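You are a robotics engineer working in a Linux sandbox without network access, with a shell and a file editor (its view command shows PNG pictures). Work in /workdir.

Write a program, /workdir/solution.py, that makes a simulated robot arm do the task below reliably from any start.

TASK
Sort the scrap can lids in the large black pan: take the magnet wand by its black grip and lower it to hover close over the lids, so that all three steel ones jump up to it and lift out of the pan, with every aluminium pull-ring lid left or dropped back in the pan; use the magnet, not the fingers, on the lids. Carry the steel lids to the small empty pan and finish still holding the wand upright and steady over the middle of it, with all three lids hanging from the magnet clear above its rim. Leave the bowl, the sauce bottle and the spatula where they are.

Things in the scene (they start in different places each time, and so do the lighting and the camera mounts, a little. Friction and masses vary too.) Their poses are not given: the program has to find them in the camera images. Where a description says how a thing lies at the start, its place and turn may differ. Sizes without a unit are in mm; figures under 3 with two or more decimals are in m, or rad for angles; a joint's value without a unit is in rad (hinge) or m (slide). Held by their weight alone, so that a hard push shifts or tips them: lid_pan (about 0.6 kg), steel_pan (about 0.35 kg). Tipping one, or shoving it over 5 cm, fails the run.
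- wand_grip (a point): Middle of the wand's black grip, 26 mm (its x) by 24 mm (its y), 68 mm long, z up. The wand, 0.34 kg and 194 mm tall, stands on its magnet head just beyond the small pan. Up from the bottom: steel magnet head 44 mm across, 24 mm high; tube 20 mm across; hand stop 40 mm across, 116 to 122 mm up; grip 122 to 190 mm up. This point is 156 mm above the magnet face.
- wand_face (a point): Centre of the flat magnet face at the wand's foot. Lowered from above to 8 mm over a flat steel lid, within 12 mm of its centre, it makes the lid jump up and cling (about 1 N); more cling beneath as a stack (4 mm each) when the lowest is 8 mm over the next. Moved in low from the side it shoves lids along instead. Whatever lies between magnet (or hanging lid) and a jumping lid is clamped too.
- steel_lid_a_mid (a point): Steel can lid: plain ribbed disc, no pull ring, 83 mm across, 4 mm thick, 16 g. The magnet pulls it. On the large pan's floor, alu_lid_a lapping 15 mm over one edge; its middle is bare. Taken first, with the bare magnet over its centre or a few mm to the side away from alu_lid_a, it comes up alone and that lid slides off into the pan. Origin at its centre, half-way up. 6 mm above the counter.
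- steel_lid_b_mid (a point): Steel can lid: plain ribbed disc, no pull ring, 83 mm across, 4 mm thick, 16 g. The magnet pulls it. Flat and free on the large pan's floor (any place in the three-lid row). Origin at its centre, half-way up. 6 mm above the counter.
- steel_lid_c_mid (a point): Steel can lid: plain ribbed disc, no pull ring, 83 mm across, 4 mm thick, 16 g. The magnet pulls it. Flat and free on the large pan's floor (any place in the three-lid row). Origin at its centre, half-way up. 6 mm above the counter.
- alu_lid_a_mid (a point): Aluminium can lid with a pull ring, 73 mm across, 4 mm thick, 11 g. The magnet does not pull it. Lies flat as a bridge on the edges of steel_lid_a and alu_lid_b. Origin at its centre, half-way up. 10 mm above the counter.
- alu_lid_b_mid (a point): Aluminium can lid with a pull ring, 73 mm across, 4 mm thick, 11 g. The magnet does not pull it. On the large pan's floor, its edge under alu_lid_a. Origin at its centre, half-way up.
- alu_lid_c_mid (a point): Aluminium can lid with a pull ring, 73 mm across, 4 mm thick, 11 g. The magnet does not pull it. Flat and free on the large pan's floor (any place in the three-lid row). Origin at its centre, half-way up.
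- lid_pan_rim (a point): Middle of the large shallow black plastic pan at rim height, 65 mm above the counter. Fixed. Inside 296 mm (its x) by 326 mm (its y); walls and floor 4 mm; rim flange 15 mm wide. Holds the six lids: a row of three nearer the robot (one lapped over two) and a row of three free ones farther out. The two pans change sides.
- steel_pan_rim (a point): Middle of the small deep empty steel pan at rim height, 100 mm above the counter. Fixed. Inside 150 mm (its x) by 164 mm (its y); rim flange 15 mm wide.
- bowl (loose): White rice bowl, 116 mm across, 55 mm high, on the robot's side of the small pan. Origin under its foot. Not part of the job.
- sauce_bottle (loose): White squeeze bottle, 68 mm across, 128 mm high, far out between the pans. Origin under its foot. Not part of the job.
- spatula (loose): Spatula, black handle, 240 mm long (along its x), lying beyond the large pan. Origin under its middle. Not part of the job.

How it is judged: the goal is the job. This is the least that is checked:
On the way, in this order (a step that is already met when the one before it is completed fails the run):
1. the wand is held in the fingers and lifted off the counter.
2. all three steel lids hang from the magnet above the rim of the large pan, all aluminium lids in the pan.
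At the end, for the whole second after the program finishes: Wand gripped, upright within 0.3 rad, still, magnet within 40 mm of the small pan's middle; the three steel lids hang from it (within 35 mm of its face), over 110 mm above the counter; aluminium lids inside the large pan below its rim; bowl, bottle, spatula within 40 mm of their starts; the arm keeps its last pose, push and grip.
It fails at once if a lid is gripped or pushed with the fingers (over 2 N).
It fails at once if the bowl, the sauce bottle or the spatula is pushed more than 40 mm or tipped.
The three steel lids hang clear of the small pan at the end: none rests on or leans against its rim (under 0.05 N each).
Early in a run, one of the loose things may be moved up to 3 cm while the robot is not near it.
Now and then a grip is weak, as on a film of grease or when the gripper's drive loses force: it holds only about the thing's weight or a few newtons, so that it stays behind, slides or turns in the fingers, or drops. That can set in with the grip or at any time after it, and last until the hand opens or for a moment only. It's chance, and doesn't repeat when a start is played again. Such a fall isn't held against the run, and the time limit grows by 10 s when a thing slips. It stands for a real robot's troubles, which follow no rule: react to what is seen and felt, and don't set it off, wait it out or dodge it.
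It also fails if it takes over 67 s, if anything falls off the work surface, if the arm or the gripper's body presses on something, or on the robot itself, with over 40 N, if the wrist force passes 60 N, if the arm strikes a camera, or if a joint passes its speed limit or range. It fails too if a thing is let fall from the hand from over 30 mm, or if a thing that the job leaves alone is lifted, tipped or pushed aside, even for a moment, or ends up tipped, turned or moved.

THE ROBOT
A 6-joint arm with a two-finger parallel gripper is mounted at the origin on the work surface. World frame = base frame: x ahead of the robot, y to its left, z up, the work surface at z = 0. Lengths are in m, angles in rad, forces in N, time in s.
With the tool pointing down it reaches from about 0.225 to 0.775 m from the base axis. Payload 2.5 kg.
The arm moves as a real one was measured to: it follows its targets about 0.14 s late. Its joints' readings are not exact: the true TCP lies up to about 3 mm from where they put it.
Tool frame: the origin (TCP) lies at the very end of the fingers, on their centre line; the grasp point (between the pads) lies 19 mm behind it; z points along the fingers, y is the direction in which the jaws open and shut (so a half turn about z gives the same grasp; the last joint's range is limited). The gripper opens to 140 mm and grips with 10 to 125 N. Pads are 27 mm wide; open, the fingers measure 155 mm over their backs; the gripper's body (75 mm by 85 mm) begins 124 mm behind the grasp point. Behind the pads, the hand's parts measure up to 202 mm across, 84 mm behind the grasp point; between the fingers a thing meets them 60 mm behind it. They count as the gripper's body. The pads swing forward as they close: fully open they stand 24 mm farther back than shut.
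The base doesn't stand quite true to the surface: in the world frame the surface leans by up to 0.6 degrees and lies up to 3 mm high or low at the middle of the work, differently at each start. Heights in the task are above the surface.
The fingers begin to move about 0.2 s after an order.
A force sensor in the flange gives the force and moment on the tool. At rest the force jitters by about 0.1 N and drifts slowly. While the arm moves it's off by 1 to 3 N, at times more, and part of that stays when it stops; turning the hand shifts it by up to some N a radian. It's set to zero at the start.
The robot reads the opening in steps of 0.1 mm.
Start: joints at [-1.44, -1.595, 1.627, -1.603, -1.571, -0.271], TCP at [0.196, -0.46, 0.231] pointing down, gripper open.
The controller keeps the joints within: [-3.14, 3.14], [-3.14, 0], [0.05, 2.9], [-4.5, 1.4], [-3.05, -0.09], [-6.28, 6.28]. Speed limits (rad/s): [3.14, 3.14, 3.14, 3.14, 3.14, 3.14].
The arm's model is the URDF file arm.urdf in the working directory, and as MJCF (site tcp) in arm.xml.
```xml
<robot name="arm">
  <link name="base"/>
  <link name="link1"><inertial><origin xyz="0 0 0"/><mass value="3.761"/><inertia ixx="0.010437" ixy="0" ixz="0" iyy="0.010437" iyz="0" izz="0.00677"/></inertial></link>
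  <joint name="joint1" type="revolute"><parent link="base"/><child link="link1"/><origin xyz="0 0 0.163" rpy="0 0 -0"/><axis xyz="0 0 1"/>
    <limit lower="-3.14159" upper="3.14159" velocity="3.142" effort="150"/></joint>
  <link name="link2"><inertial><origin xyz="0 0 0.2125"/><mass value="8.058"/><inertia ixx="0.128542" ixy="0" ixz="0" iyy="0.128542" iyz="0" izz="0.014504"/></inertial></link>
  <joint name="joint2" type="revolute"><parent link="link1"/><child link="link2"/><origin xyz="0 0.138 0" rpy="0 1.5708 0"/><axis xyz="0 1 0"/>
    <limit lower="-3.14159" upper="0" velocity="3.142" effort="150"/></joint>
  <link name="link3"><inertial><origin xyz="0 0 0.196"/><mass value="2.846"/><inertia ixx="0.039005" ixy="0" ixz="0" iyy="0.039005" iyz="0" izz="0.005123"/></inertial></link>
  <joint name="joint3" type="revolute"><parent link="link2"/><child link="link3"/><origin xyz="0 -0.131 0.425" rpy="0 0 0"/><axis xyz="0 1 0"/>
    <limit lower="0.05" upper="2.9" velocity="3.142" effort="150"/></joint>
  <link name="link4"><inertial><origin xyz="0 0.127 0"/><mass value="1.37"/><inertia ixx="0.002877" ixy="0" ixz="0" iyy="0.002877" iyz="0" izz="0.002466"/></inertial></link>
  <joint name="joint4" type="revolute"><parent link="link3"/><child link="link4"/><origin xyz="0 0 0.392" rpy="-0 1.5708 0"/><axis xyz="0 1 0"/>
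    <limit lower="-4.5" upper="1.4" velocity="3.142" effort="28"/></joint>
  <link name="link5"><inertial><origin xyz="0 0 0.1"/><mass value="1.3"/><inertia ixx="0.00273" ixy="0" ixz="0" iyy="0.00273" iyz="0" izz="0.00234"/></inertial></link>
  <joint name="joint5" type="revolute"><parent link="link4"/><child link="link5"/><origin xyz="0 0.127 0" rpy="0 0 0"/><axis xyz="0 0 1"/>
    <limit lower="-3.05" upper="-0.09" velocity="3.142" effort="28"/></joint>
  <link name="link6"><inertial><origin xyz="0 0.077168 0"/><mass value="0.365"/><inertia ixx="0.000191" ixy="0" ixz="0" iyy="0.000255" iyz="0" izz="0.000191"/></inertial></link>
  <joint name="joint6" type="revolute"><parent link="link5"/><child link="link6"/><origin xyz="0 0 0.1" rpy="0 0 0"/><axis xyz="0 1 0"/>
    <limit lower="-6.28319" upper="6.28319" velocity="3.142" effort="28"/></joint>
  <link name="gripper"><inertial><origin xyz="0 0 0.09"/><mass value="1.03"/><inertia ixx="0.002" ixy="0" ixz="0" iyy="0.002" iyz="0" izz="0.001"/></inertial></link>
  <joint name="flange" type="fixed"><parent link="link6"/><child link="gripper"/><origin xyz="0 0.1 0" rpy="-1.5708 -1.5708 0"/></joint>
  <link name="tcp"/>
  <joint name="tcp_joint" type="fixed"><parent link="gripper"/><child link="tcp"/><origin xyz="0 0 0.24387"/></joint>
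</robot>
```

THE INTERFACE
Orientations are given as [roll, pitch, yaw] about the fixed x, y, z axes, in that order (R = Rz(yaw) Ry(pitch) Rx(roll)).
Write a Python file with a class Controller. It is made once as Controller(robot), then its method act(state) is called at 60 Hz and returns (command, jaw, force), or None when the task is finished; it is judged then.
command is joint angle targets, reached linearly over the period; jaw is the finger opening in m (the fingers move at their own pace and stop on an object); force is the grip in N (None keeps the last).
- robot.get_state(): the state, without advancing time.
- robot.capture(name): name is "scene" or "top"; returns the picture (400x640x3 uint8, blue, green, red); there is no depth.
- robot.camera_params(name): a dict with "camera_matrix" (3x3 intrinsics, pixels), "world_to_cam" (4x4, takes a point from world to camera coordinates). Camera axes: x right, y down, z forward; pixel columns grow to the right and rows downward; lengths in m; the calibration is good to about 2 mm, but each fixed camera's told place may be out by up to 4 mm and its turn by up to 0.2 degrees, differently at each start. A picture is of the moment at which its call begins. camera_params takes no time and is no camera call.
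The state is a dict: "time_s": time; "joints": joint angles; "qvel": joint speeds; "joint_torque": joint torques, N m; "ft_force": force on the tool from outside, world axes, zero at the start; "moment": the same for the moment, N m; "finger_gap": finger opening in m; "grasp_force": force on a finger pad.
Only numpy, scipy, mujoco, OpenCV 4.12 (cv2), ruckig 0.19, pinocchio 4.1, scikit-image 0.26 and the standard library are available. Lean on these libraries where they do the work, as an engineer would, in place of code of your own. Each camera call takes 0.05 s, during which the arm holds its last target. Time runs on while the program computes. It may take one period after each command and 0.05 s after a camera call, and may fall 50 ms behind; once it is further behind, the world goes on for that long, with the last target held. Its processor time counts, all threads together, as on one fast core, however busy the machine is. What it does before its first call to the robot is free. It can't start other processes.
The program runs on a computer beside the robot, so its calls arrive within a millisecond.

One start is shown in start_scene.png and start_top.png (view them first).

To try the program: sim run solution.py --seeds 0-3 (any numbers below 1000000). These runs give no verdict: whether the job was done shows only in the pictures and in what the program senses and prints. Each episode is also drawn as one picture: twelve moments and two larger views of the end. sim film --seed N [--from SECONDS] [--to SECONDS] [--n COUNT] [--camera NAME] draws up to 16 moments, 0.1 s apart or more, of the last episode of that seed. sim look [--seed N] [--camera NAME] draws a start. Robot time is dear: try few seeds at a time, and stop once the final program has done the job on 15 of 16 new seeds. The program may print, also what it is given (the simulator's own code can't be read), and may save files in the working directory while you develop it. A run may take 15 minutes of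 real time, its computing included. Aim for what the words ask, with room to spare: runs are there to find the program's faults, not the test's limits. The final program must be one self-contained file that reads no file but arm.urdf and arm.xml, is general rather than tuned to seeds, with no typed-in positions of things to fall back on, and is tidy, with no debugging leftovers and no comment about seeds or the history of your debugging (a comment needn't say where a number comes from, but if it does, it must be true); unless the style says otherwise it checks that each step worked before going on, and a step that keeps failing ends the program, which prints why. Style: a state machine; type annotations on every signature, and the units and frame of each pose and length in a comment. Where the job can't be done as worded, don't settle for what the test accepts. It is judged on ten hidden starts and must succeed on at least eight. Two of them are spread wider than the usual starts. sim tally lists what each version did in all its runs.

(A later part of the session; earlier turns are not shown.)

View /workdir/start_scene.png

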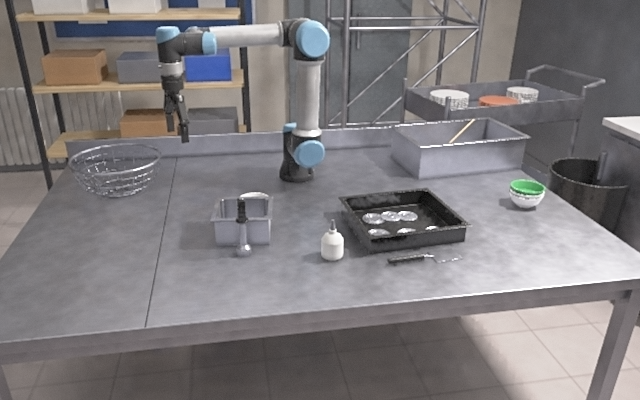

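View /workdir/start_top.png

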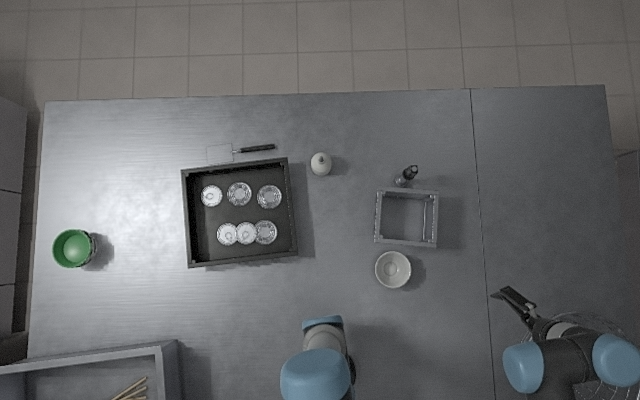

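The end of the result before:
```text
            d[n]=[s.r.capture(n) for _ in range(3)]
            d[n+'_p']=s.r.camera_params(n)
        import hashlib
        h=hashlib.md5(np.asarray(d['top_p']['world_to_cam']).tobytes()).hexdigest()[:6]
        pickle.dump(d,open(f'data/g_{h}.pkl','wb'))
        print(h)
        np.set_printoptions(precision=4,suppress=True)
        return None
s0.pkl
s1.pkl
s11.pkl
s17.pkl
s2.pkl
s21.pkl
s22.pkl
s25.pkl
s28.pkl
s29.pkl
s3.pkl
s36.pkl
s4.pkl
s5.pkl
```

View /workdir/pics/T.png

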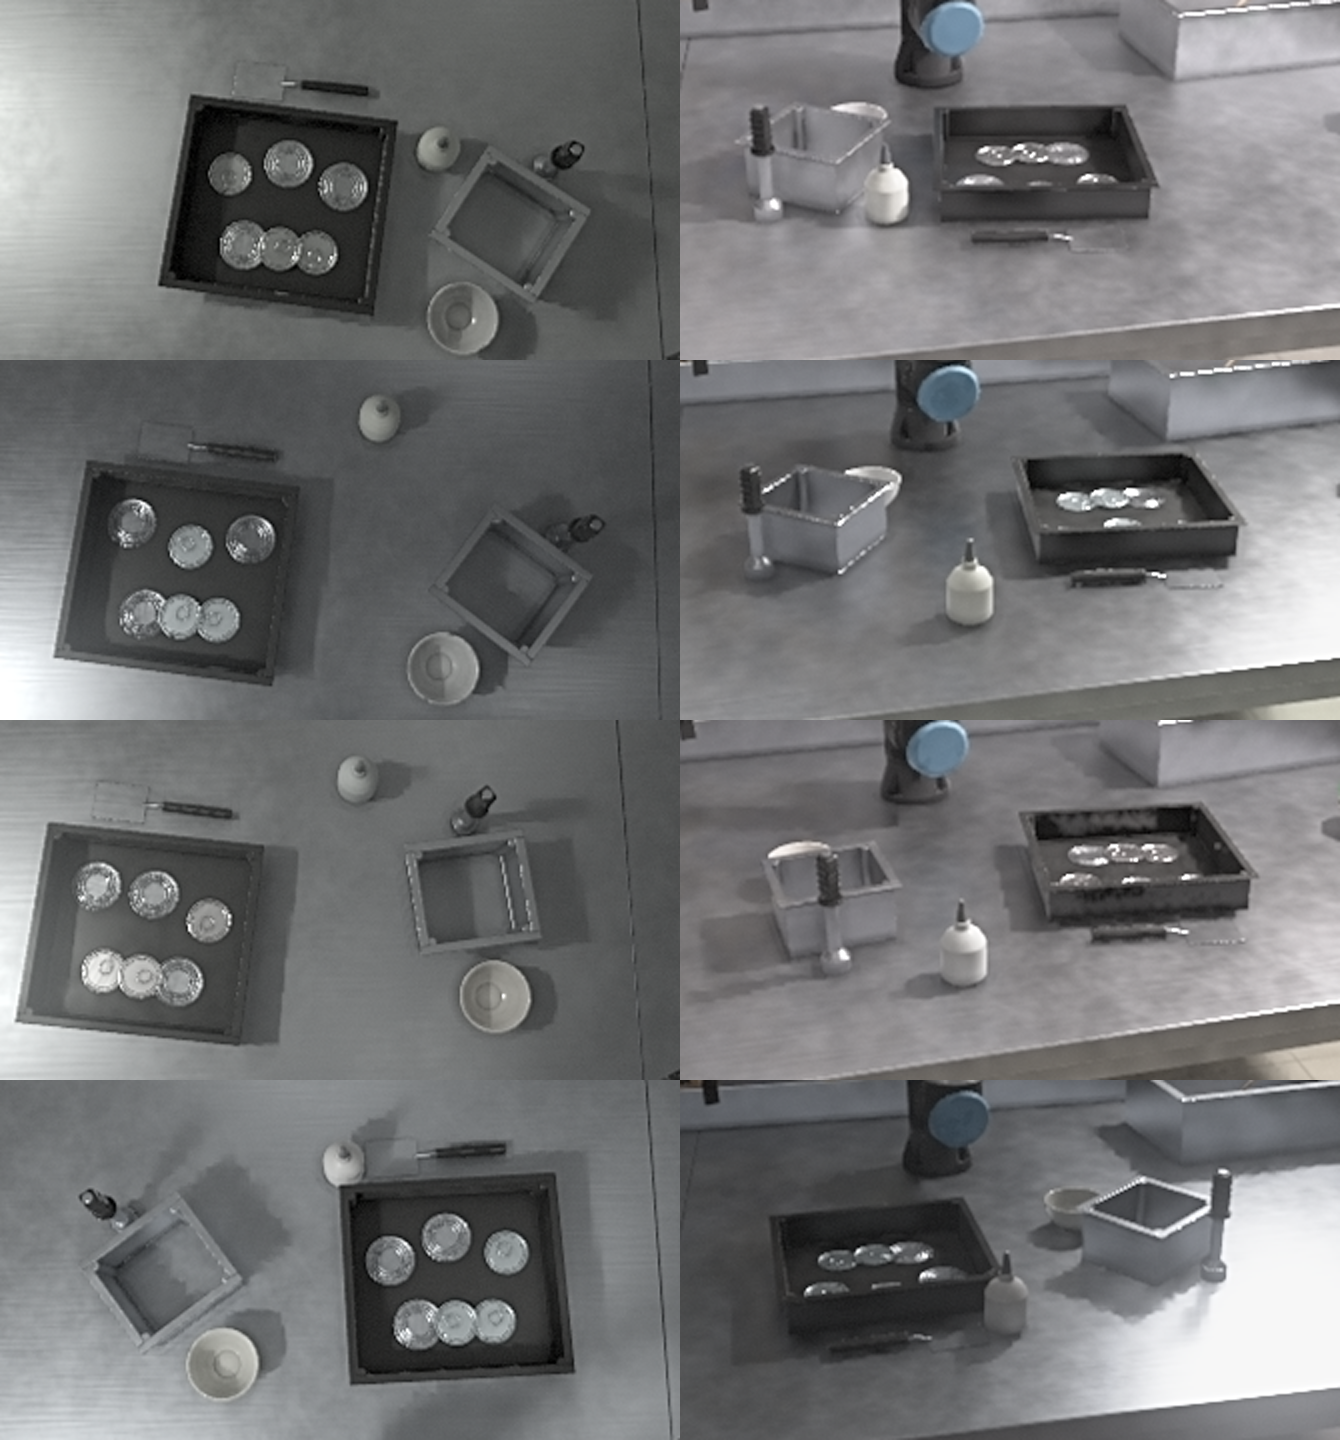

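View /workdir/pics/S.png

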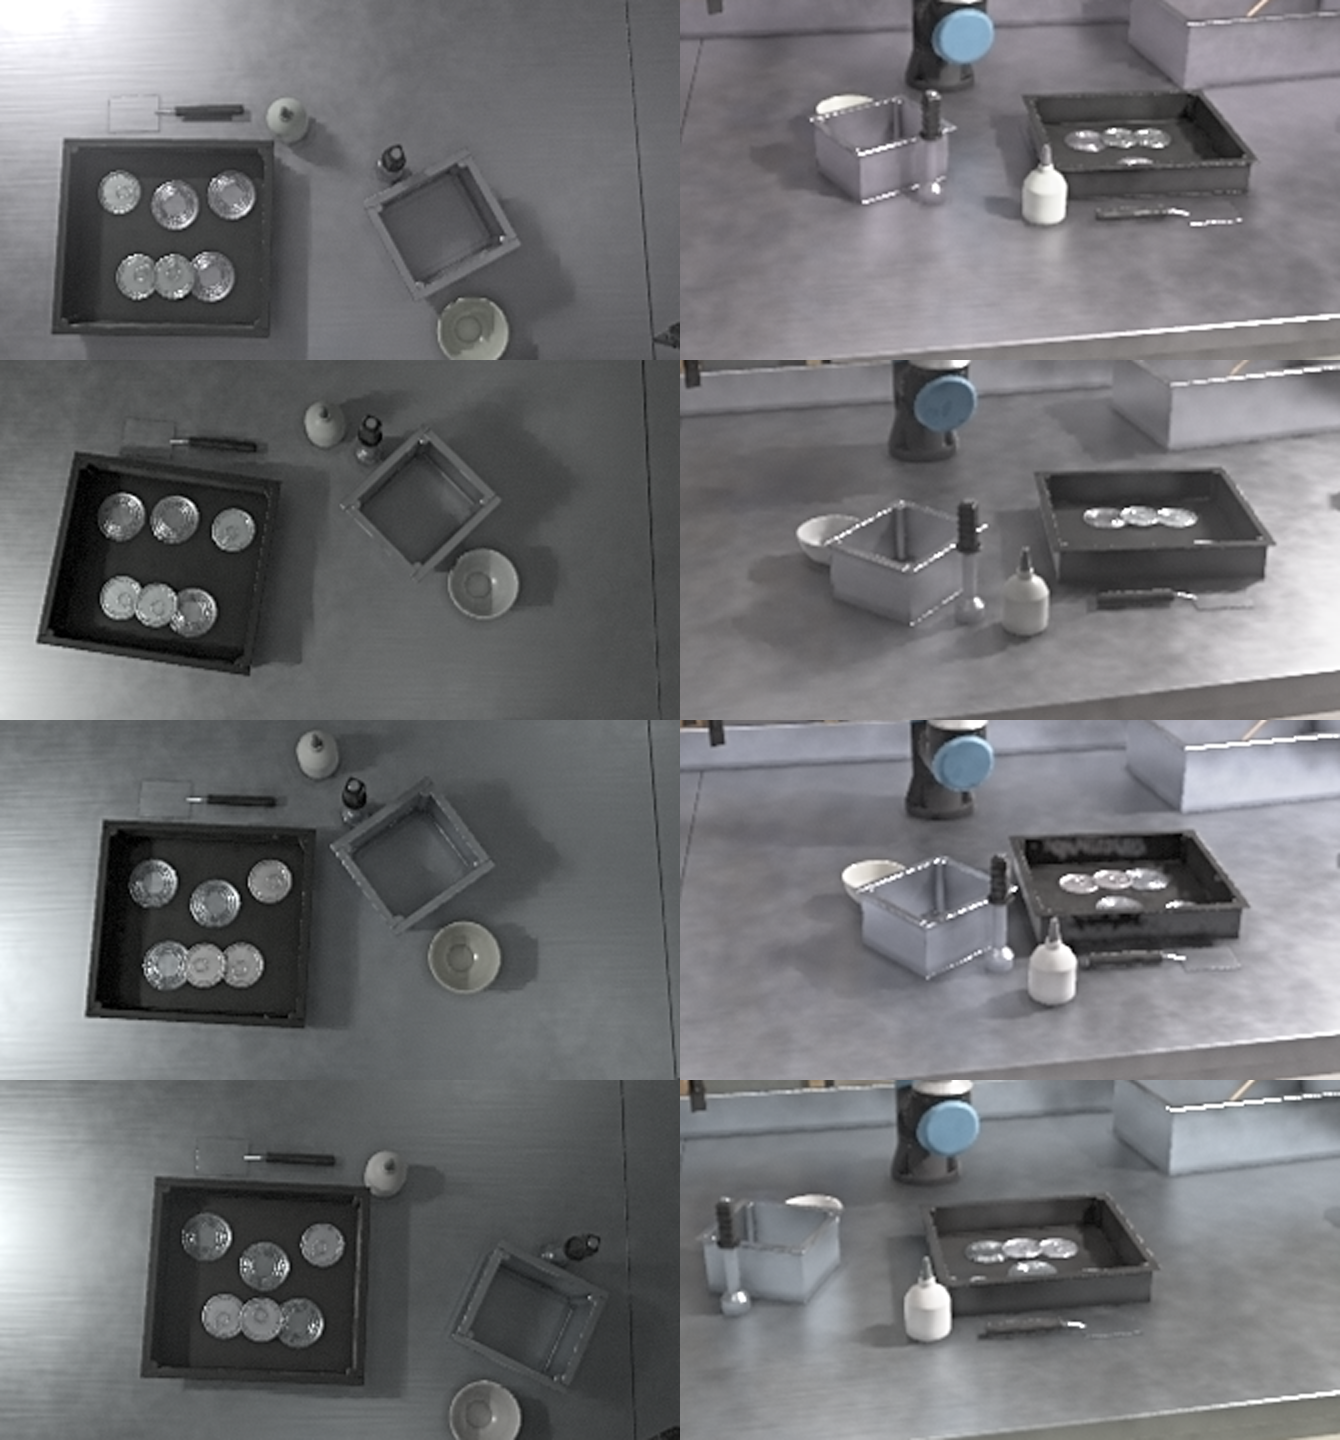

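```bash
cd /workdir; cat > vis.py <<'E'
from __future__ import annotations
from dataclasses import dataclass
import cv2
import numpy as np
from scipy import ndimage, optimize
cv2.setNumThreads(1)
Array = np.ndarray
UP = np.array([0.0, 0.0, 1.0])

def turn(yaw: float) -> Array:
    c, s = np.cos(yaw), np.sin(yaw)
    return np.array([[c, -s], [s, c]])

class View:
    def __init__(self, pictures, params):
        pose = np.asarray(params["world_to_cam"], float)
        self.matrix = np.asarray(params["camera_matrix"], float) @ pose[:3]
        self.eye = np.linalg.inv(pose)[:3, 3]
        grey = sum(cv2.cvtColor(p, cv2.COLOR_BGR2GRAY).astype(np.float32) for p in pictures) / len(pictures)
        self.shade = np.log(grey + 15.0)
    def project(self, points):
        h = points @ self.matrix[:, :3].T + self.matrix[:, 3]
        return h[..., :2] / h[..., 2:]
    def sample(self, points):
        uv = self.project(points)
        return ndimage.map_coordinates(self.shade, [uv[..., 1], uv[..., 0]], order=1, mode="nearest")
    def plan(self, centre, yaw, half, step):
        """rows along turned x, columns along turned y"""
        n = np.round(np.asarray(half) / step).astype(int)
        axes = turn(yaw) * step
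        corner = centre[:2] - axes @ n
        cell = np.array([[axes[0, 1], axes[0, 0], corner[0]], [axes[1, 1], axes[1, 0], corner[1]], [0, 0, centre[2]], [0, 0, 1]])
        return cv2.warpPerspective(self.shade, self.matrix @ cell, (2 * n[1] + 1, 2 * n[0] + 1), flags=cv2.INTER_LINEAR | cv2.WARP_INVERSE_MAP, borderMode=cv2.BORDER_REPLICATE)

def slopes(plan):
    return cv2.Sobel(plan, cv2.CV_32F, 0, 1, scale=0.25), cv2.Sobel(plan, cv2.CV_32F, 1, 0, scale=0.25)

@dataclass
class Pan:
    centre: Array
    yaw: float
    score: float

def find_rim(views, around, reach, outlines, dark):
    step = 0.003
    best = Pan(around, 0.0, -np.inf)
    margin = int(np.ceil(np.max(outlines) / step)) + 1
    for yaw in np.radians(np.arange(-60, 60.1, 2.5)):
        half = np.abs(turn(yaw)) @ reach if reach[0]!=reach[1] else reach
        half = half + margin * step
        edge = [0.0, 0.0]
        for view in views:
            g = slopes(view.plan(around, yaw, half, step))
            for k in range(2):
                s = np.abs(g[k]) - np.abs(g[1 - k])
                s = s / (np.abs(s) + 0.06)
                edge[k] = edge[k] + (np.maximum(s, 0) * np.sign(g[k]) if dark else s) / len(views)
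        total = 0.0
        for outline in outlines:
            n = np.round(np.asarray(outline) / step).astype(int)
            for k in range(2):
                size = (2 * n[1] + 1, 1) if k == 0 else (1, 2 * n[0] + 1)
                line = cv2.blur(edge[k], size)
                total = total + np.roll(line, -n[k], k) + (-1 if dark else 1) * np.roll(line, n[k], k)
        total = total[margin:-margin, margin:-margin] / (4 * len(outlines))
        cell = np.unravel_index(np.argmax(total), total.shape)
        if total[cell] > best.score:
            offset = turn(yaw) @ ((np.array(cell) - (np.array(total.shape) - 1) / 2) * step)
            best = Pan(around + np.append(offset, 0.0), float(yaw), float(total[cell]))
    return best
E
cat > t1.py <<'E'
import pickle,time
from vis import *
R=[];R2=[]
for i in (0,1,2,3,4,5,11,17,21,22,25,28,29,36):
    d=pickle.load(open(f'data/s{i}.pkl','rb'))
    top=View(d['top'],d['top_p']); sc=View(d['scene'],d['scene_p'])
    t=time.time()
    p=find_rim([top],np.array([.5,0,.065]),np.array([.22,.45]),[(.165,.180)],True)
    t1=time.time()
    s=find_rim([top],np.array([.5,-np.sign(p.centre[1])*.25,.1]),np.array([.25,.25]),[(.075,.082),(.092,.099)],False)
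    s2=find_rim([sc],np.array([.5,-np.sign(p.centre[1])*.25,.1]),np.array([.25,.25]),[(.075,.082),(.092,.099)],False)
    print(i,p,s,s2,round(t1-t,2),round(time.time()-t1,2))
    im=top.plan(p.centre,p.yaw,(.2,.2),.001); R.append(im)
    im=top.plan(s.centre,s.yaw,(.2,.2),.001); R2.append(im)
for n,r in (('A',R),('B',R2)):
    m=np.mean(r,0); r=r+[m]
    f=lambda a:np.clip((a-np.percentile(a,1))/(np.percentile(a,99)-np.percentile(a,1))*255,0,255).astype(np.uint8)
    cv2.imwrite(f'pics/{n}.png',np.vstack([np.hstack([f(a) for a in r[k:k+5]]) for k in (0,5,10)]))
    for ax in (0,1):
        pr=np.abs(np.gradient(m[150:250].mean(0) if ax else m[:,150:250].mean(1)))
        from scipy.signal import find_peaks
        print(n,ax,[(k-200,round(float(pr[k]),3)) for k in find_peaks(pr,height=.01)[0].tolist()])
E
python t1.py
```

View /workdir/pics/A.png

View /workdir/pics/B.png

```text
0 Pan(centre=array([0.50791488, 0.12907112, 0.065     ]), yaw=-0.1308996938995747, score=0.7790408134460449) Pan(centre=array([ 0.49232672, -0.28530044,  0.1       ]), yaw=-0.1308996938995747, score=0.5440805554389954) Pan(centre=array([ 0.47784663, -0.28036821,  0.1       ]), yaw=-0.1308996938995747, score=0.30023524165153503) 0.17 0.11
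1 Pan(centre=array([ 0.50095808, -0.26010014,  0.065     ]), yaw=0.1308996938995747, score=0.7511035799980164) Pan(centre=array([0.58471728, 0.13873463, 0.1       ]), yaw=-0.5235987755982988, score=0.4814622700214386) Pan(centre=array([0.59657626, 0.12800399, 0.1       ]), yaw=-0.5672320068981571, score=0.3110475540161133) 0.18 0.1
2 Pan(centre=array([0.51230554, 0.23137323, 0.065     ]), yaw=-0.1308996938995747, score=0.8250391483306885) Pan(centre=array([ 0.54838082, -0.13533398,  0.1       ]), yaw=-0.1308996938995747, score=0.5361936092376709) Pan(centre=array([ 0.55769541, -0.13353438,  0.1       ]), yaw=-0.1308996938995747, score=0.377660870552063) 0.16 0.1
3 Pan(centre=array([ 0.51946009, -0.239379  ,  0.065     ]), yaw=0.04363323129985824, score=0.6728771924972534) Pan(centre=array([0.4533521 , 0.28640018, 0.1       ]), yaw=-0.1308996938995747, score=0.5197442173957825) Pan(centre=array([0.46974025, 0.28276198, 0.1       ]), yaw=-0.08726646259971647, score=0.29112768173217773) 0.17 0.1
4 Pan(centre=array([ 0.43761636, -0.26557349,  0.065     ]), yaw=-0.08726646259971647, score=0.6882777810096741) Pan(centre=array([0.5379665 , 0.19145476, 0.1       ]), yaw=0.1308996938995747, score=0.5402762293815613) Pan(centre=array([0.51972891, 0.19207962, 0.1       ]), yaw=0.1308996938995747, score=0.29800641536712646) 0.17 0.1
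5 Pan(centre=array([ 0.5424024, -0.16934  ,  0.065    ]), yaw=-0.08726646259971647, score=0.5548697710037231) Pan(centre=array([0.54398184, 0.1473813 , 0.1       ]), yaw=-0.1308996938995747, score=0.48912131786346436) Pan(centre=array([0.69243094, 0.05246434, 0.1       ]), yaw=-0.2617993877991494, score=0.26218897104263306) 0.17 0.1
11 Pan(centre=array([0.49147689, 0.11913168, 0.065     ]), yaw=-0.1308996938995747, score=0.75798100233078) Pan(centre=array([ 0.45084578, -0.25220508,  0.1       ]), yaw=-0.6108652381980153, score=0.5215128064155579) Pan(centre=array([ 0.47581347, -0.2498923 ,  0.1       ]), yaw=1.0471975511965976, score=0.2701120674610138) 0.17 0.1
17 Pan(centre=array([0.46181765, 0.28641772, 0.065     ]), yaw=-0.08726646259971647, score=0.6145456433296204) Pan(centre=array([ 0.44937232, -0.24384871,  0.1       ]), yaw=-0.6108652381980153, score=0.46444079279899597) Pan(centre=array([ 0.47591489, -0.24778472,  0.1       ]), yaw=-0.6108652381980153, score=0.381222665309906) 0.18 0.1
21 Pan(centre=array([0.49869191, 0.31183856, 0.065     ]), yaw=-0.1308996938995747, score=0.7336024045944214) Pan(centre=array([ 0.54743106, -0.21954849,  0.1       ]), yaw=0.1308996938995747, score=0.5302865505218506) Pan(centre=array([ 0.54148239, -0.22033164,  0.1       ]), yaw=0.1308996938995747, score=0.41730666160583496) 0.19 0.1
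22 Pan(centre=array([ 0.49820576, -0.16523553,  0.065     ]), yaw=0.04363323129985824, score=0.8049004077911377) Pan(centre=array([0.51339667, 0.28674955, 0.1       ]), yaw=0.6544984694978736, score=0.47034597396850586) Pan(centre=array([0.50785672, 0.30677387, 0.1       ]), yaw=0.6108652381980153, score=0.6119194626808167) 0.2 0.1
25 Pan(centre=array([0.4227789 , 0.29464878, 0.065     ]), yaw=-0.04363323129985824, score=0.6191681027412415) Pan(centre=array([ 0.43000922, -0.15453121,  0.1       ]), yaw=0.4799655442984406, score=0.4866175949573517) Pan(centre=array([ 0.43671653, -0.15442175,  0.1       ]), yaw=0.4799655442984406, score=0.34795093536376953) 0.2 0.1
28 Pan(centre=array([0.50284098, 0.32036999, 0.065     ]), yaw=-0.1308996938995747, score=0.775168240070343) Pan(centre=array([ 0.59970206, -0.10787154,  0.1       ]), yaw=0.7853981633974483, score=0.5551590919494629) Pan(centre=array([ 0.60182338, -0.10150758,  0.1       ]), yaw=0.7853981633974483, score=0.3884772062301636) 0.19 0.1
29 Pan(centre=array([0.49874179, 0.2462893 , 0.065     ]), yaw=-0.04363323129985824, score=0.6109654903411865) Pan(centre=array([ 0.59459931, -0.09220276,  0.1       ]), yaw=0.6108652381980153, score=0.537945032119751) Pan(centre=array([ 0.60484074, -0.09072534,  0.1       ]), yaw=0.5672320068981571, score=0.4252094328403473) 0.18 0.1
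36 Pan(centre=array([0.48698974, 0.11467665, 0.065     ]), yaw=-0.04363323129985824, score=0.7318970561027527) Pan(centre=array([ 0.43078834, -0.32034022,  0.1       ]), yaw=-0.4363323129985824, score=0.4939514100551605) Pan(centre=array([ 0.4470078 , -0.28549404,  0.1       ]), yaw=-0.2617993877991494, score=0.24872668087482452) 0.18 0.1
A 0 [(-176, 0.012), (-163, 0.121), (-158, 0.02), (-148, 0.065), (-140, 0.036), (-130, 0.01), (-105, 0.035), (-101, 0.048), (-97, 0.046), (-47, 0.038), (-39, 0.047), (10, 0.015), (27, 0.01), (70, 0.012), (75, 0.013), (81, 0.013), (89, 0.013), (98, 0.015), (102, 0.016), (121, 0.01), (131, 0.034), (136, 0.018), (148, 0.055), (155, 0.019), (162, 0.097), (196, 0.042)]
A 1 [(-177, 0.058), (-166, 0.015), (-160, 0.036), (-142, 0.029), (-139, 0.011), (-131, 0.014), (-48, 0.011), (-46, 0.01), (-25, 0.011), (-21, 0.012), (-17, 0.011), (20, 0.015), (25, 0.014), (31, 0.01), (54, 0.011), (90, 0.016), (99, 0.01), (104, 0.016), (116, 0.011), (120, 0.011), (125, 0.014), (139, 0.019), (157, 0.011), (164, 0.112), (171, 0.014), (178, 0.114)]
B 0 [(-120, 0.013), (-89, 0.041), (-74, 0.077), (-67, 0.015), (42, 0.011), (52, 0.022), (61, 0.012), (65, 0.011), (76, 0.063), (91, 0.048), (121, 0.016), (146, 0.013), (154, 0.013)]
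B 1 [(-104, 0.011), (-97, 0.064), (-82, 0.039), (-67, 0.014), (-59, 0.015), (51, 0.011), (74, 0.019), (81, 0.094), (94, 0.01), (98, 0.014), (195, 0.01)]
```

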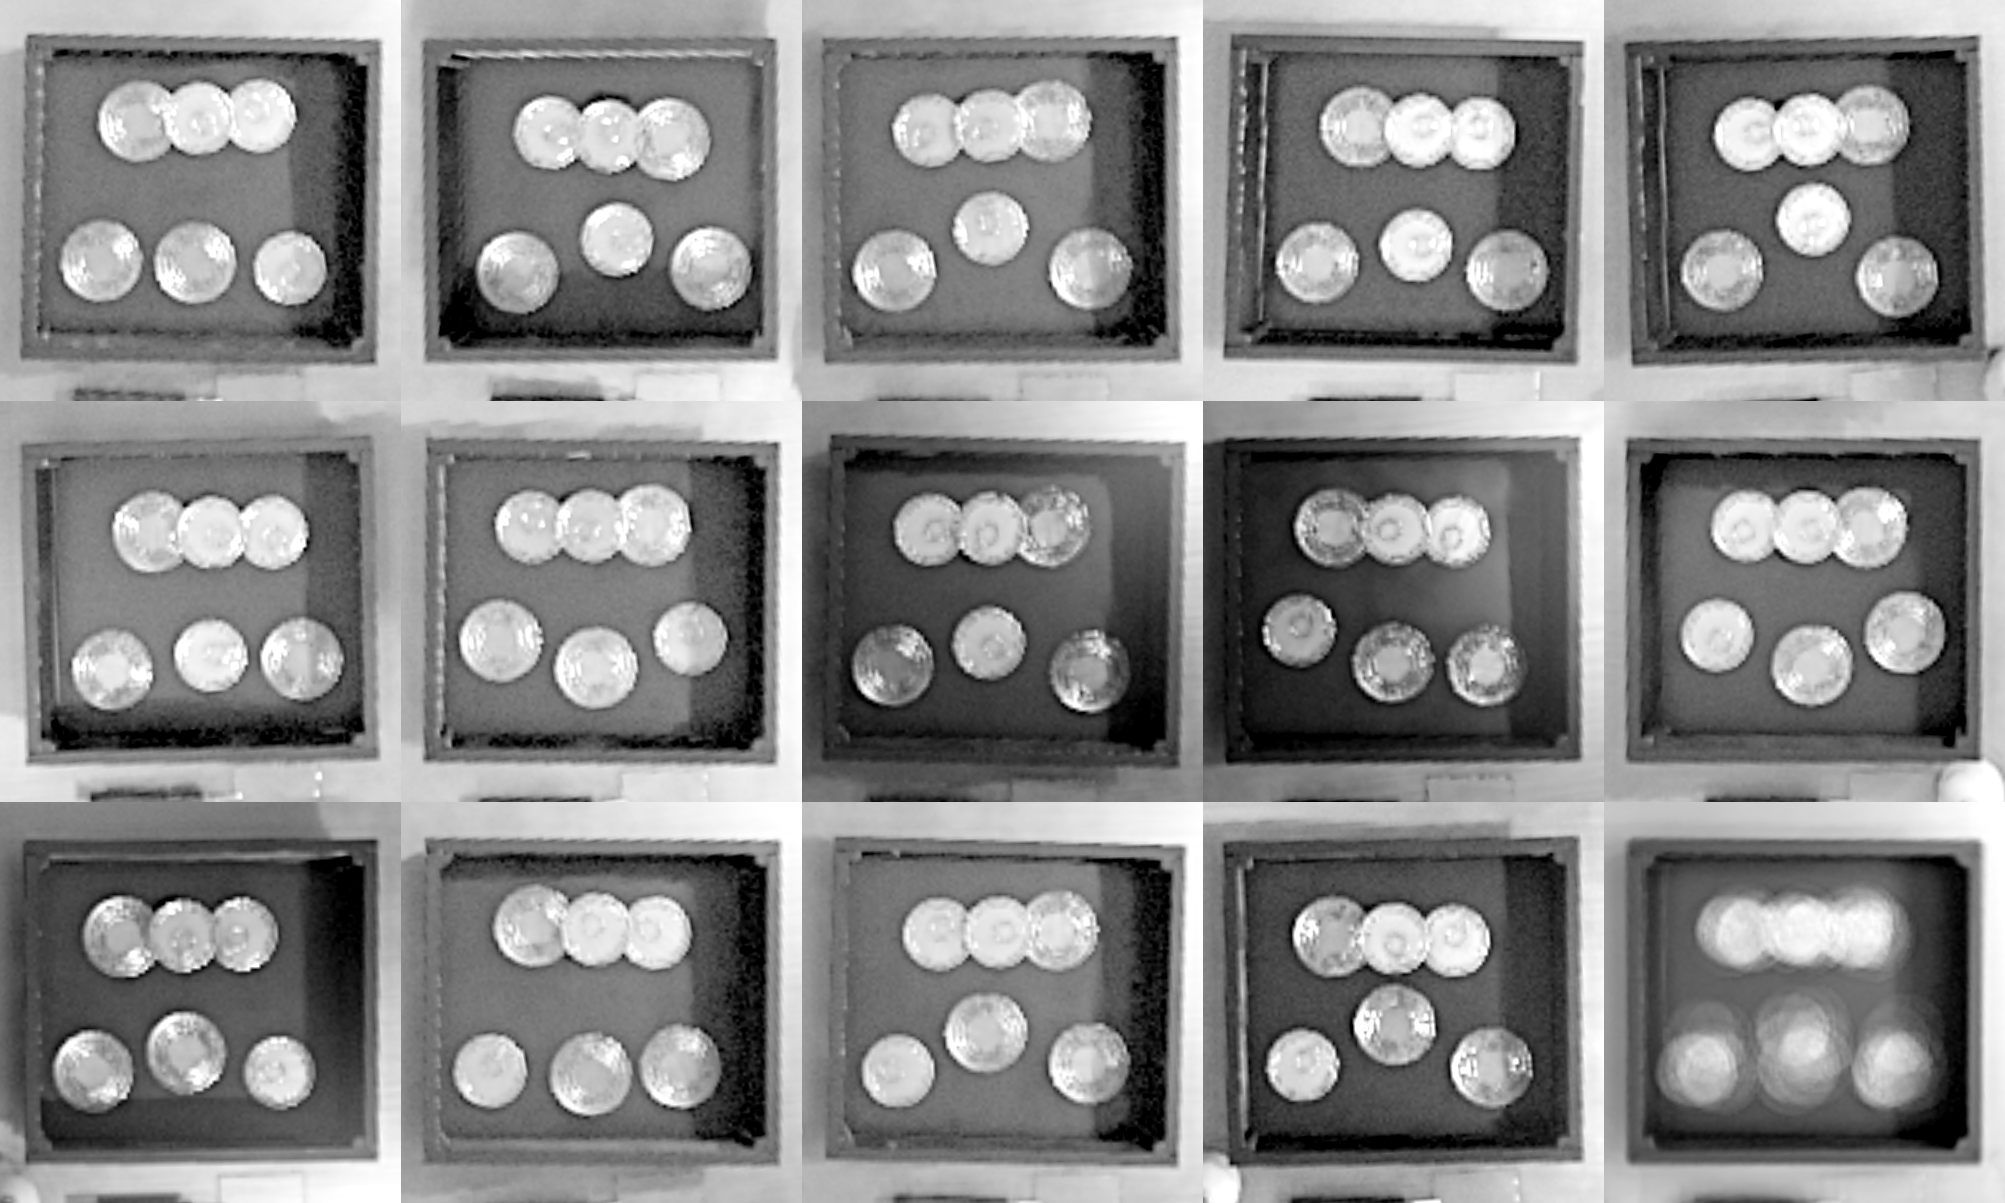

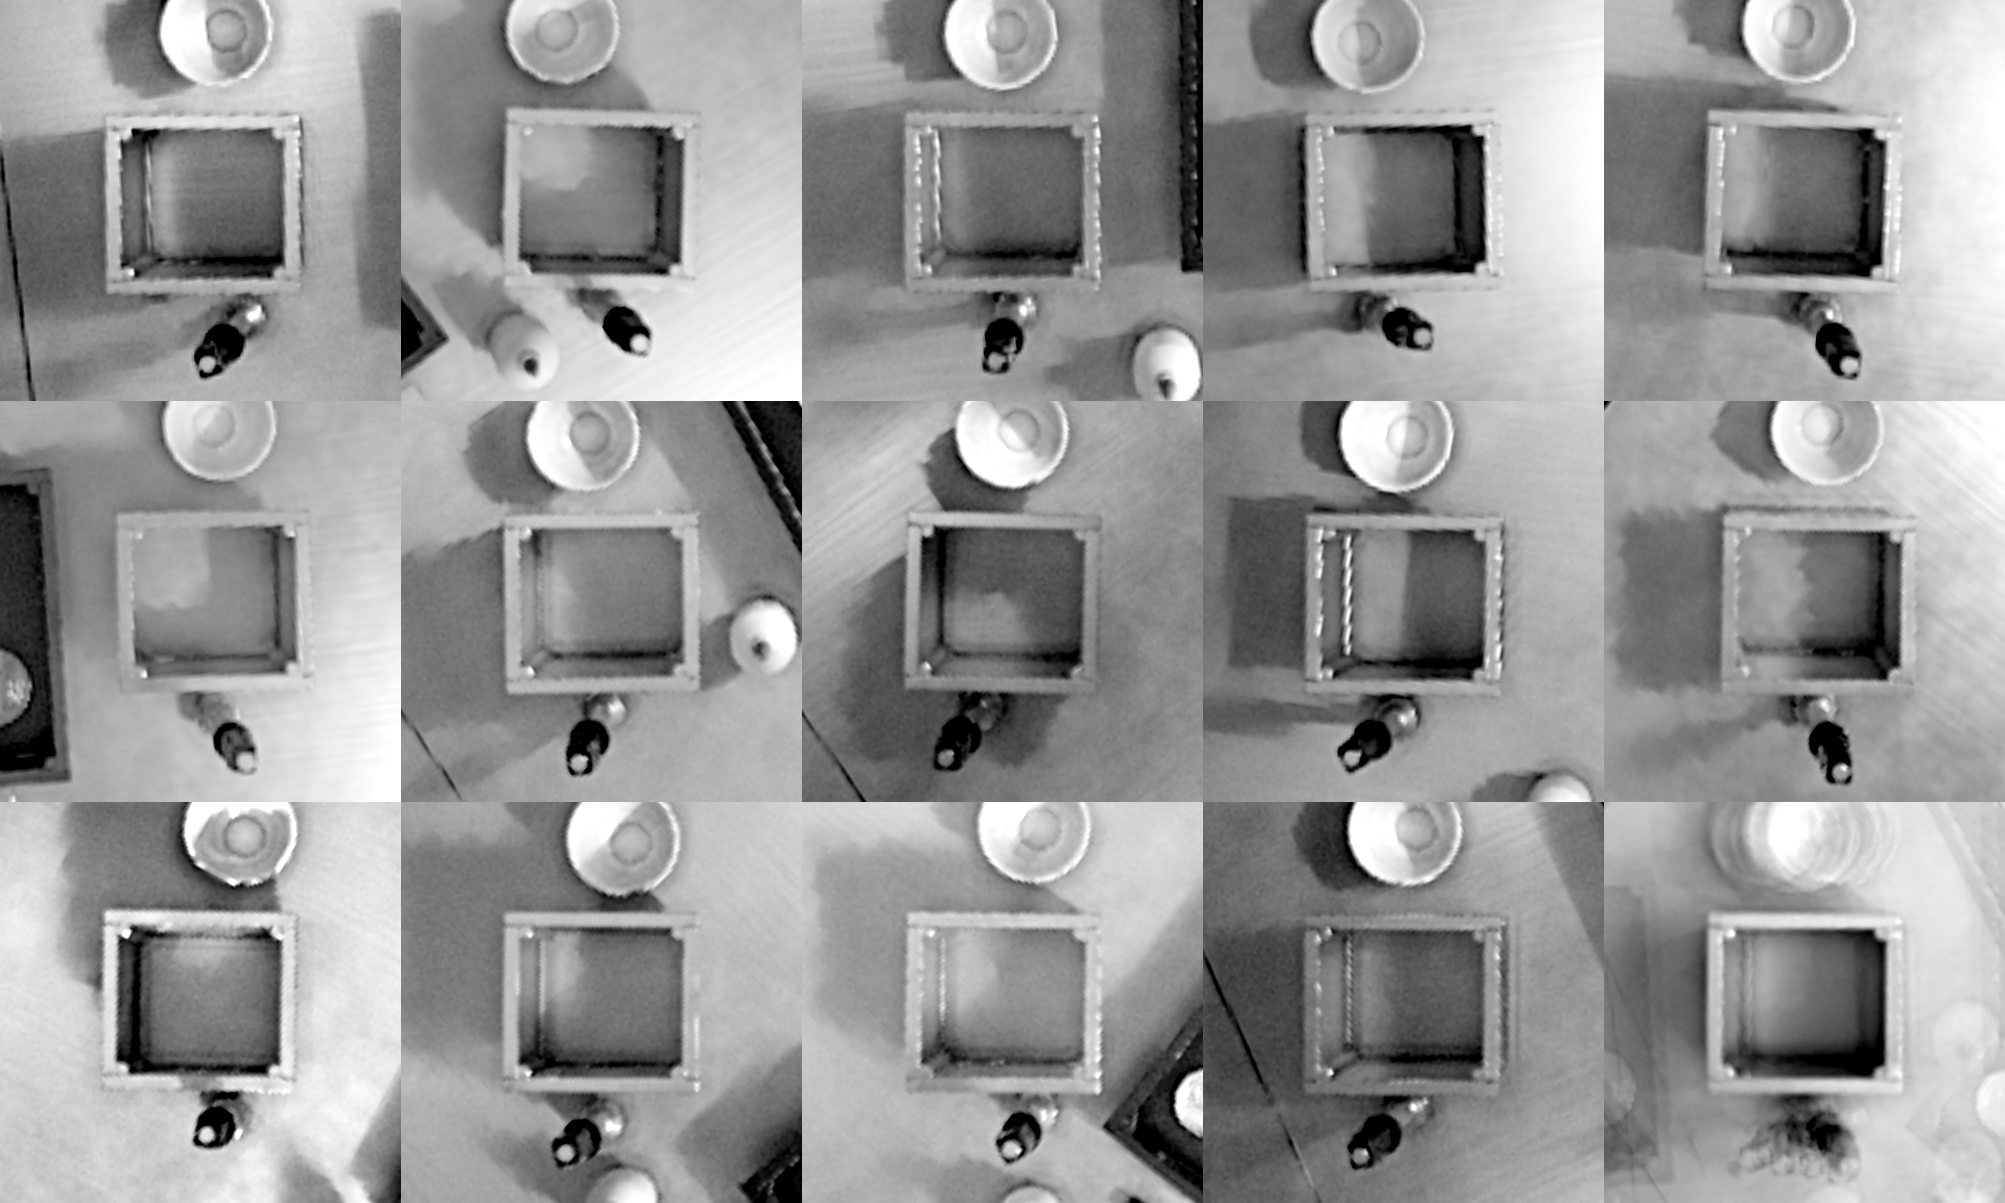

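```bash
cd /workdir; cat >> vis.py <<'E'

STEEL_R, ALU_R = 0.0415, 0.0365
LID_TOP = 0.008
@dataclass
class Lid:
    centre: Array
    radius: float
    score: float
    @property
    def steel(self): return self.radius > (STEEL_R + ALU_R) / 2

def soft(x, scale):
    return x / (np.abs(x) + scale)

def fit_lid(view, centre, radius, others):
    angle = np.linspace(0, 2 * np.pi, 72, endpoint=False)
    ray = np.stack([np.cos(angle), np.sin(angle), 0 * angle], 1)
    rim = centre + radius * ray
    free = np.ones(len(ray), bool)
    for o in others:
        free &= np.linalg.norm(rim - o.centre, axis=1) > o.radius + 0.004
    if free.sum() >= 18:
        ray = ray[free]
    radii = radius + np.arange(-0.008, 0.00801, 0.0005)
    profile = view.sample(centre + radii[None, :, None] * ray[:, None, :])
    fall = profile[:, :-6] - profile[:, 6:]
    at = radii[3:-3]
    peak = np.argmax(fall, 1)
    edge = at[peak]
    pts = edge[:, None] * ray[:, :2]
    fit = optimize.least_squares(lambda p: np.linalg.norm(pts - p[:2], axis=1) - p[2], [0, 0, radius], loss="cauchy", f_scale=0.001, x_scale=0.001)
    good = (np.abs(fit.fun) < 0.002) & (fall.max(1) > 0.05)
    return Lid(centre + np.append(fit.x[:2], 0), float(fit.x[2]), float(good.mean()))

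def find_lids(view, pan):
    step = 0.0015
    floor = np.append(pan.centre[:2], LID_TOP)
    gx, gy = slopes(view.plan(floor, pan.yaw, (0.155, 0.170), step))
    norm = np.hypot(gx, gy) + 0.04
    gx, gy = gx / norm, gy / norm
    k = np.arange(-32, 33) * step
    kx, ky = np.meshgrid(k, k, indexing="ij")
    r = np.hypot(kx, ky) + 1e-9
    maps = []
    for radius in (ALU_R, STEEL_R):
        ring = np.exp(-0.5 * ((r - radius) / 0.001) ** 2)
        ring /= -ring.sum()
        maps.append(cv2.filter2D(gx, -1, ring * kx / r, borderType=cv2.BORDER_CONSTANT) + cv2.filter2D(gy, -1, ring * ky / r, borderType=cv2.BORDER_CONSTANT))
    maps = np.array(maps)
    score = maps.max(0)
    x, y = np.meshgrid(*[(np.arange(n) - (n - 1) / 2) * step for n in score.shape], indexing="ij")
    score[(np.abs(x) > 0.148 - 0.028) | (np.abs(y) > 0.163 - 0.028)] = 0
    rough = []
    for _ in range(8):
        c = np.unravel_index(np.argmax(score), score.shape)
        radius = STEEL_R if maps[1][c] > maps[0][c] else ALU_R
        rough.append(Lid(floor + np.append(turn(pan.yaw) @ [x[c], y[c]], 0), radius, float(score[c])))
        score[np.hypot(x - x[c], y - y[c]) < 0.025] = 0
    keep = [l for l in rough if l.score > 0.3]
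    return rough, [fit_lid(view, l.centre, l.radius, [o for o in keep if o is not l]) for l in keep]
E
cat > t2.py <<'E'
import pickle,time,glob
from vis import *
def load():
    for i in (0,1,2,3,4,5,11,17,21,22,25,28,29,36):
        d=pickle.load(open(f'data/s{i}.pkl','rb'))
        yield i,View(d['top'][:2],d['top_p'])
    d=pickle.load(open(f'data/s5.pkl','rb'))
    for s in range(10,40): yield s,View([cv2.imread(f'looks/top_{s}.png')],d['top_p'])
for i,top in load():
    p=find_rim([top],np.array([.5,0,.065]),np.array([.22,.45]),[(.163,.178)],True)
    t=time.time()
    r,f=find_lids(top,p)
    print(i,' '.join(f"{'S' if l.steel else 'a'}{l.score:.2f}" for l in r),'|',' '.join(f'{l.radius*1e3:.1f}({l.score:.2f})' for l in f),round(time.time()-t,3))
E
python t2.py
```

```text
0 S0.89 a0.89 S0.89 a0.75 S0.74 a0.71 a0.34 S0.31 | 42.1(1.00) 38.0(1.00) 42.6(0.99) 38.1(1.00) 42.3(1.00) 38.0(1.00) 36.9(0.46) 42.9(0.26) 0.033
1 S0.89 S0.89 a0.89 S0.71 a0.68 a0.66 S0.31 a0.30 | 42.4(0.99) 42.5(1.00) 37.7(1.00) 42.3(1.00) 38.1(0.86) 37.9(1.00) 44.1(0.51) 0.025
2 S0.89 S0.87 a0.86 a0.77 a0.75 S0.72 S0.34 a0.33 | 42.4(0.92) 42.3(0.94) 37.9(0.97) 37.9(0.97) 37.9(0.97) 41.2(1.00) 42.2(0.41) 36.1(0.33) 0.033
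3 a0.89 S0.89 S0.85 a0.75 S0.74 a0.74 a0.34 a0.33 | 37.3(0.97) 42.0(0.96) 42.5(0.96) 37.5(1.00) 41.8(0.95) 37.6(0.95) 36.7(0.37) 41.0(0.47) 0.028
4 a0.90 S0.89 S0.86 a0.81 a0.71 S0.70 a0.35 S0.34 | 37.6(0.99) 41.9(0.97) 42.0(0.98) 37.5(0.97) 37.5(0.98) 42.0(0.91) 37.8(0.59) 41.9(0.39) 0.029
5 a0.88 S0.87 S0.86 a0.73 S0.68 a0.68 S0.41 a0.36 | 37.4(1.00) 42.2(0.99) 41.3(0.96) 37.6(1.00) 41.8(0.93) 37.6(0.97) 40.4(0.34) 39.5(0.48) 0.027
11 S0.90 S0.89 a0.88 a0.74 S0.73 a0.71 a0.35 a0.33 | 42.6(0.96) 42.6(1.00) 37.8(0.99) 37.8(0.96) 42.3(1.00) 37.6(0.97) 38.9(0.51) 37.2(0.48) 0.03
17 a0.87 S0.85 S0.79 a0.71 a0.64 S0.53 a0.34 S0.30 | 37.6(0.96) 42.2(0.92) 42.0(0.85) 37.7(1.00) 38.0(0.89) 39.2(0.93) 39.4(0.51) 0.026
21 a0.83 S0.81 S0.73 a0.68 S0.63 a0.61 S0.33 a0.29 | 37.5(0.97) 41.6(0.89) 41.1(0.63) 36.8(0.79) 40.1(0.84) 36.0(0.79) 45.5(0.35) 0.026
22 S0.90 a0.89 S0.89 S0.74 a0.70 a0.61 a0.34 a0.34 | 42.2(1.00) 37.5(1.00) 42.0(0.90) 42.2(1.00) 37.3(0.92) 37.9(1.00) 38.3(0.35) 37.4(0.49) 0.029
25 S0.86 a0.84 S0.84 a0.66 S0.65 a0.56 S0.25 a0.25 | 41.9(0.92) 37.1(0.93) 41.8(0.88) 37.7(1.00) 42.2(1.00) 37.8(0.96) 0.024
28 S0.89 a0.88 S0.86 S0.70 a0.68 a0.63 a0.35 S0.33 | 42.7(0.93) 38.3(0.99) 42.9(0.97) 42.5(0.93) 38.3(1.00) 38.0(0.97) 34.7(0.39) 42.0(0.43) 0.03
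29 a0.90 S0.89 S0.88 a0.74 a0.71 S0.70 a0.43 a0.37 | 37.7(1.00) 42.3(0.93) 42.2(0.93) 37.5(0.97) 37.9(1.00) 43.4(0.85) 36.7(0.70) 25.3(0.59) 0.028
36 a0.88 S0.87 S0.85 a0.75 a0.72 S0.69 S0.34 a0.29 | 37.5(0.97) 41.9(0.93) 41.9(0.98) 37.7(0.97) 37.6(0.98) 42.0(0.96) 39.4(0.31) 0.024
10 a0.90 S0.87 S0.86 a0.75 a0.73 S0.68 a0.29 a0.29 | 37.2(0.96) 41.5(1.00) 41.9(0.97) 36.8(0.95) 37.1(1.00) 41.1(0.93) 0.022
11 S0.89 S0.89 a0.89 a0.77 a0.72 S0.71 a0.35 a0.30 | 41.8(0.98) 41.8(1.00) 37.1(0.99) 37.1(0.96) 37.1(1.00) 41.6(1.00) 37.7(0.51) 38.0(0.32) 0.028
12 S0.91 S0.90 a0.90 a0.75 S0.72 a0.63 S0.32 S0.32 | 42.2(1.00) 42.1(0.97) 37.7(1.00) 37.8(1.00) 41.9(1.00) 37.9(1.00) 38.5(0.50) 48.7(0.51) 0.027
13 a0.89 S0.89 S0.88 a0.74 S0.73 a0.72 a0.31 a0.30 | 37.4(0.94) 42.0(0.98) 42.0(0.97) 37.5(1.00) 41.7(0.95) 37.6(1.00) 37.2(0.44) 31.2(0.51) 0.027
14 S0.89 S0.88 a0.86 S0.75 a0.72 a0.63 a0.35 a0.32 | 42.3(0.99) 42.4(0.99) 37.5(0.98) 42.2(0.98) 37.7(0.98) 37.8(1.00) 40.7(0.47) 37.5(0.39) 0.027
15 S0.87 a0.85 S0.80 S0.67 a0.65 a0.56 S0.34 S0.26 | 41.7(0.99) 36.6(0.97) 40.8(0.79) 41.5(0.85) 37.1(0.98) 37.2(1.00) 45.0(0.29) 0.024
16 S0.89 a0.88 S0.85 S0.71 a0.70 a0.59 a0.33 S0.31 | 42.4(0.96) 37.8(1.00) 43.4(0.97) 42.6(1.00) 37.7(1.00) 37.9(0.95) 37.9(0.43) 39.9(0.50) 0.028
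17 a0.87 S0.84 S0.79 a0.72 a0.66 S0.53 S0.34 S0.30 | 37.4(0.97) 42.2(0.94) 40.8(0.83) 37.4(1.00) 37.5(0.90) 39.3(0.96) 44.6(0.47) 46.6(0.27) 0.029
18 a0.90 S0.89 S0.87 S0.80 a0.77 a0.65 a0.35 S0.33 | 37.9(1.00) 42.2(0.99) 41.0(0.82) 41.7(0.98) 37.6(0.98) 37.7(0.97) 37.9(0.59) 41.7(0.53) 0.027
19 a0.91 S0.89 S0.87 a0.80 a0.75 S0.73 S0.29 S0.28 | 37.6(1.00) 41.8(0.99) 41.8(0.89) 37.3(1.00) 37.3(0.98) 41.4(0.93) 0.022
20 S0.90 a0.90 S0.85 a0.76 a0.66 S0.66 a0.35 S0.31 | 42.0(0.98) 37.0(0.96) 41.5(0.96) 37.1(1.00) 36.7(0.92) 40.6(0.96) 38.1(0.43) 41.6(0.35) 0.029
21 S0.81 a0.81 S0.73 a0.65 S0.64 a0.63 S0.30 a0.29 | 42.0(0.82) 37.7(0.97) 41.3(0.69) 37.1(0.78) 40.5(0.83) 36.5(0.82) 0.027
22 S0.88 a0.87 S0.86 S0.72 a0.67 a0.59 a0.34 a0.32 | 42.9(0.99) 38.2(1.00) 42.6(0.90) 42.2(0.93) 38.0(0.91) 38.5(1.00) 37.2(0.51) 39.7(0.56) 0.029
23 a0.91 S0.89 S0.88 a0.73 a0.70 S0.68 S0.45 S0.33 | 37.3(0.99) 41.8(0.94) 41.9(0.96) 37.6(1.00) 37.5(0.98) 40.9(1.00) 44.8(0.46) 41.4(0.45) 0.03
24 a0.89 S0.89 S0.88 a0.77 a0.75 S0.69 a0.34 a0.33 | 37.7(1.00) 42.0(0.99) 41.8(1.00) 37.6(1.00) 37.8(0.97) 42.2(0.98) 36.3(0.57) 33.0(0.44) 0.027
25 S0.85 a0.85 S0.84 S0.67 a0.65 a0.62 a0.27 S0.26 | 41.3(0.93) 36.4(0.93) 40.9(0.82) 41.5(0.98) 37.2(0.97) 37.0(0.98) 0.023
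26 a0.88 S0.84 S0.77 S0.69 a0.67 a0.59 S0.41 a0.34 | 37.2(0.99) 41.0(0.86) 41.3(0.56) 41.3(0.89) 37.0(0.98) 36.8(1.00) 40.9(0.17) 38.5(0.38) 0.03
27 a0.91 S0.89 S0.89 a0.80 S0.71 a0.69 S0.33 S0.31 | 37.1(0.96) 43.0(0.95) 41.7(0.96) 37.4(0.98) 41.9(1.00) 37.0(1.00) 39.6(0.30) 41.4(0.57) 0.027
28 a0.91 S0.88 S0.88 S0.72 a0.70 a0.68 a0.35 a0.31 | 37.5(1.00) 41.6(0.93) 41.8(0.93) 41.1(0.89) 36.5(1.00) 37.3(0.95) 37.5(0.39) 46.3(0.60) 0.029
29 a0.89 S0.89 S0.88 a0.73 a0.71 S0.71 a0.42 a0.36 | 37.9(1.00) 42.0(0.90) 42.0(0.94) 37.5(0.97) 38.0(1.00) 41.5(0.92) 36.2(0.61) 35.6(0.50) 0.028
30 S0.87 a0.87 S0.84 S0.70 a0.63 a0.59 S0.29 S0.27 | 41.9(1.00) 37.3(1.00) 41.7(0.86) 42.3(0.98) 37.5(0.96) 37.7(0.95) 0.023
31 a0.91 S0.91 S0.91 a0.78 S0.75 a0.68 S0.30 S0.30 | 37.1(1.00) 42.4(1.00) 41.5(0.92) 37.1(0.96) 41.9(0.95) 37.1(0.97) 40.4(0.35) 0.025
32 a0.89 S0.88 S0.88 a0.80 a0.74 S0.72 a0.31 a0.29 | 38.3(0.99) 42.7(0.96) 43.0(0.96) 38.1(1.00) 38.4(1.00) 42.3(0.96) 37.2(0.34) 0.028
33 a0.85 S0.83 S0.80 a0.72 a0.72 S0.68 a0.35 S0.30 | 38.5(1.00) 43.0(1.00) 43.1(0.88) 38.2(1.00) 38.2(1.00) 42.5(0.98) 37.9(0.32) 0.026
34 a0.91 S0.87 S0.86 S0.71 a0.69 a0.64 a0.28 S0.27 | 37.2(1.00) 41.6(0.88) 41.4(0.86) 40.9(0.93) 37.1(0.98) 37.1(0.92) 0.022
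35 S0.84 a0.83 S0.81 a0.75 S0.72 a0.67 a0.32 S0.30 | 42.6(0.97) 38.3(0.99) 43.0(0.97) 38.3(1.00) 42.6(0.96) 38.0(1.00) 36.5(0.42) 0.025
36 a0.87 S0.86 S0.84 a0.74 a0.70 S0.69 S0.37 a0.29 | 37.5(0.99) 42.2(0.92) 42.5(0.95) 37.8(0.97) 37.7(0.97) 42.1(0.96) 40.0(0.29) 0.026
37 a0.90 S0.87 S0.86 a0.72 a0.70 S0.65 a0.38 S0.33 | 37.8(0.99) 42.1(0.93) 42.0(0.88) 38.1(1.00) 38.1(1.00) 40.7(0.76) 41.7(0.49) 38.7(0.45) 0.03
38 a0.89 S0.88 S0.88 a0.72 S0.70 a0.65 a0.30 S0.29 | 37.4(0.96) 42.3(0.97) 41.9(0.94) 37.4(1.00) 41.9(0.95) 37.7(1.00) 0.023
39 a0.90 S0.90 S0.89 a0.78 a0.71 S0.70 a0.40 S0.37 | 36.8(0.93) 41.8(0.94) 41.7(0.96) 37.5(1.00) 37.2(0.97) 41.4(0.92) 39.9(0.51) 42.5(0.46) 0.026
```

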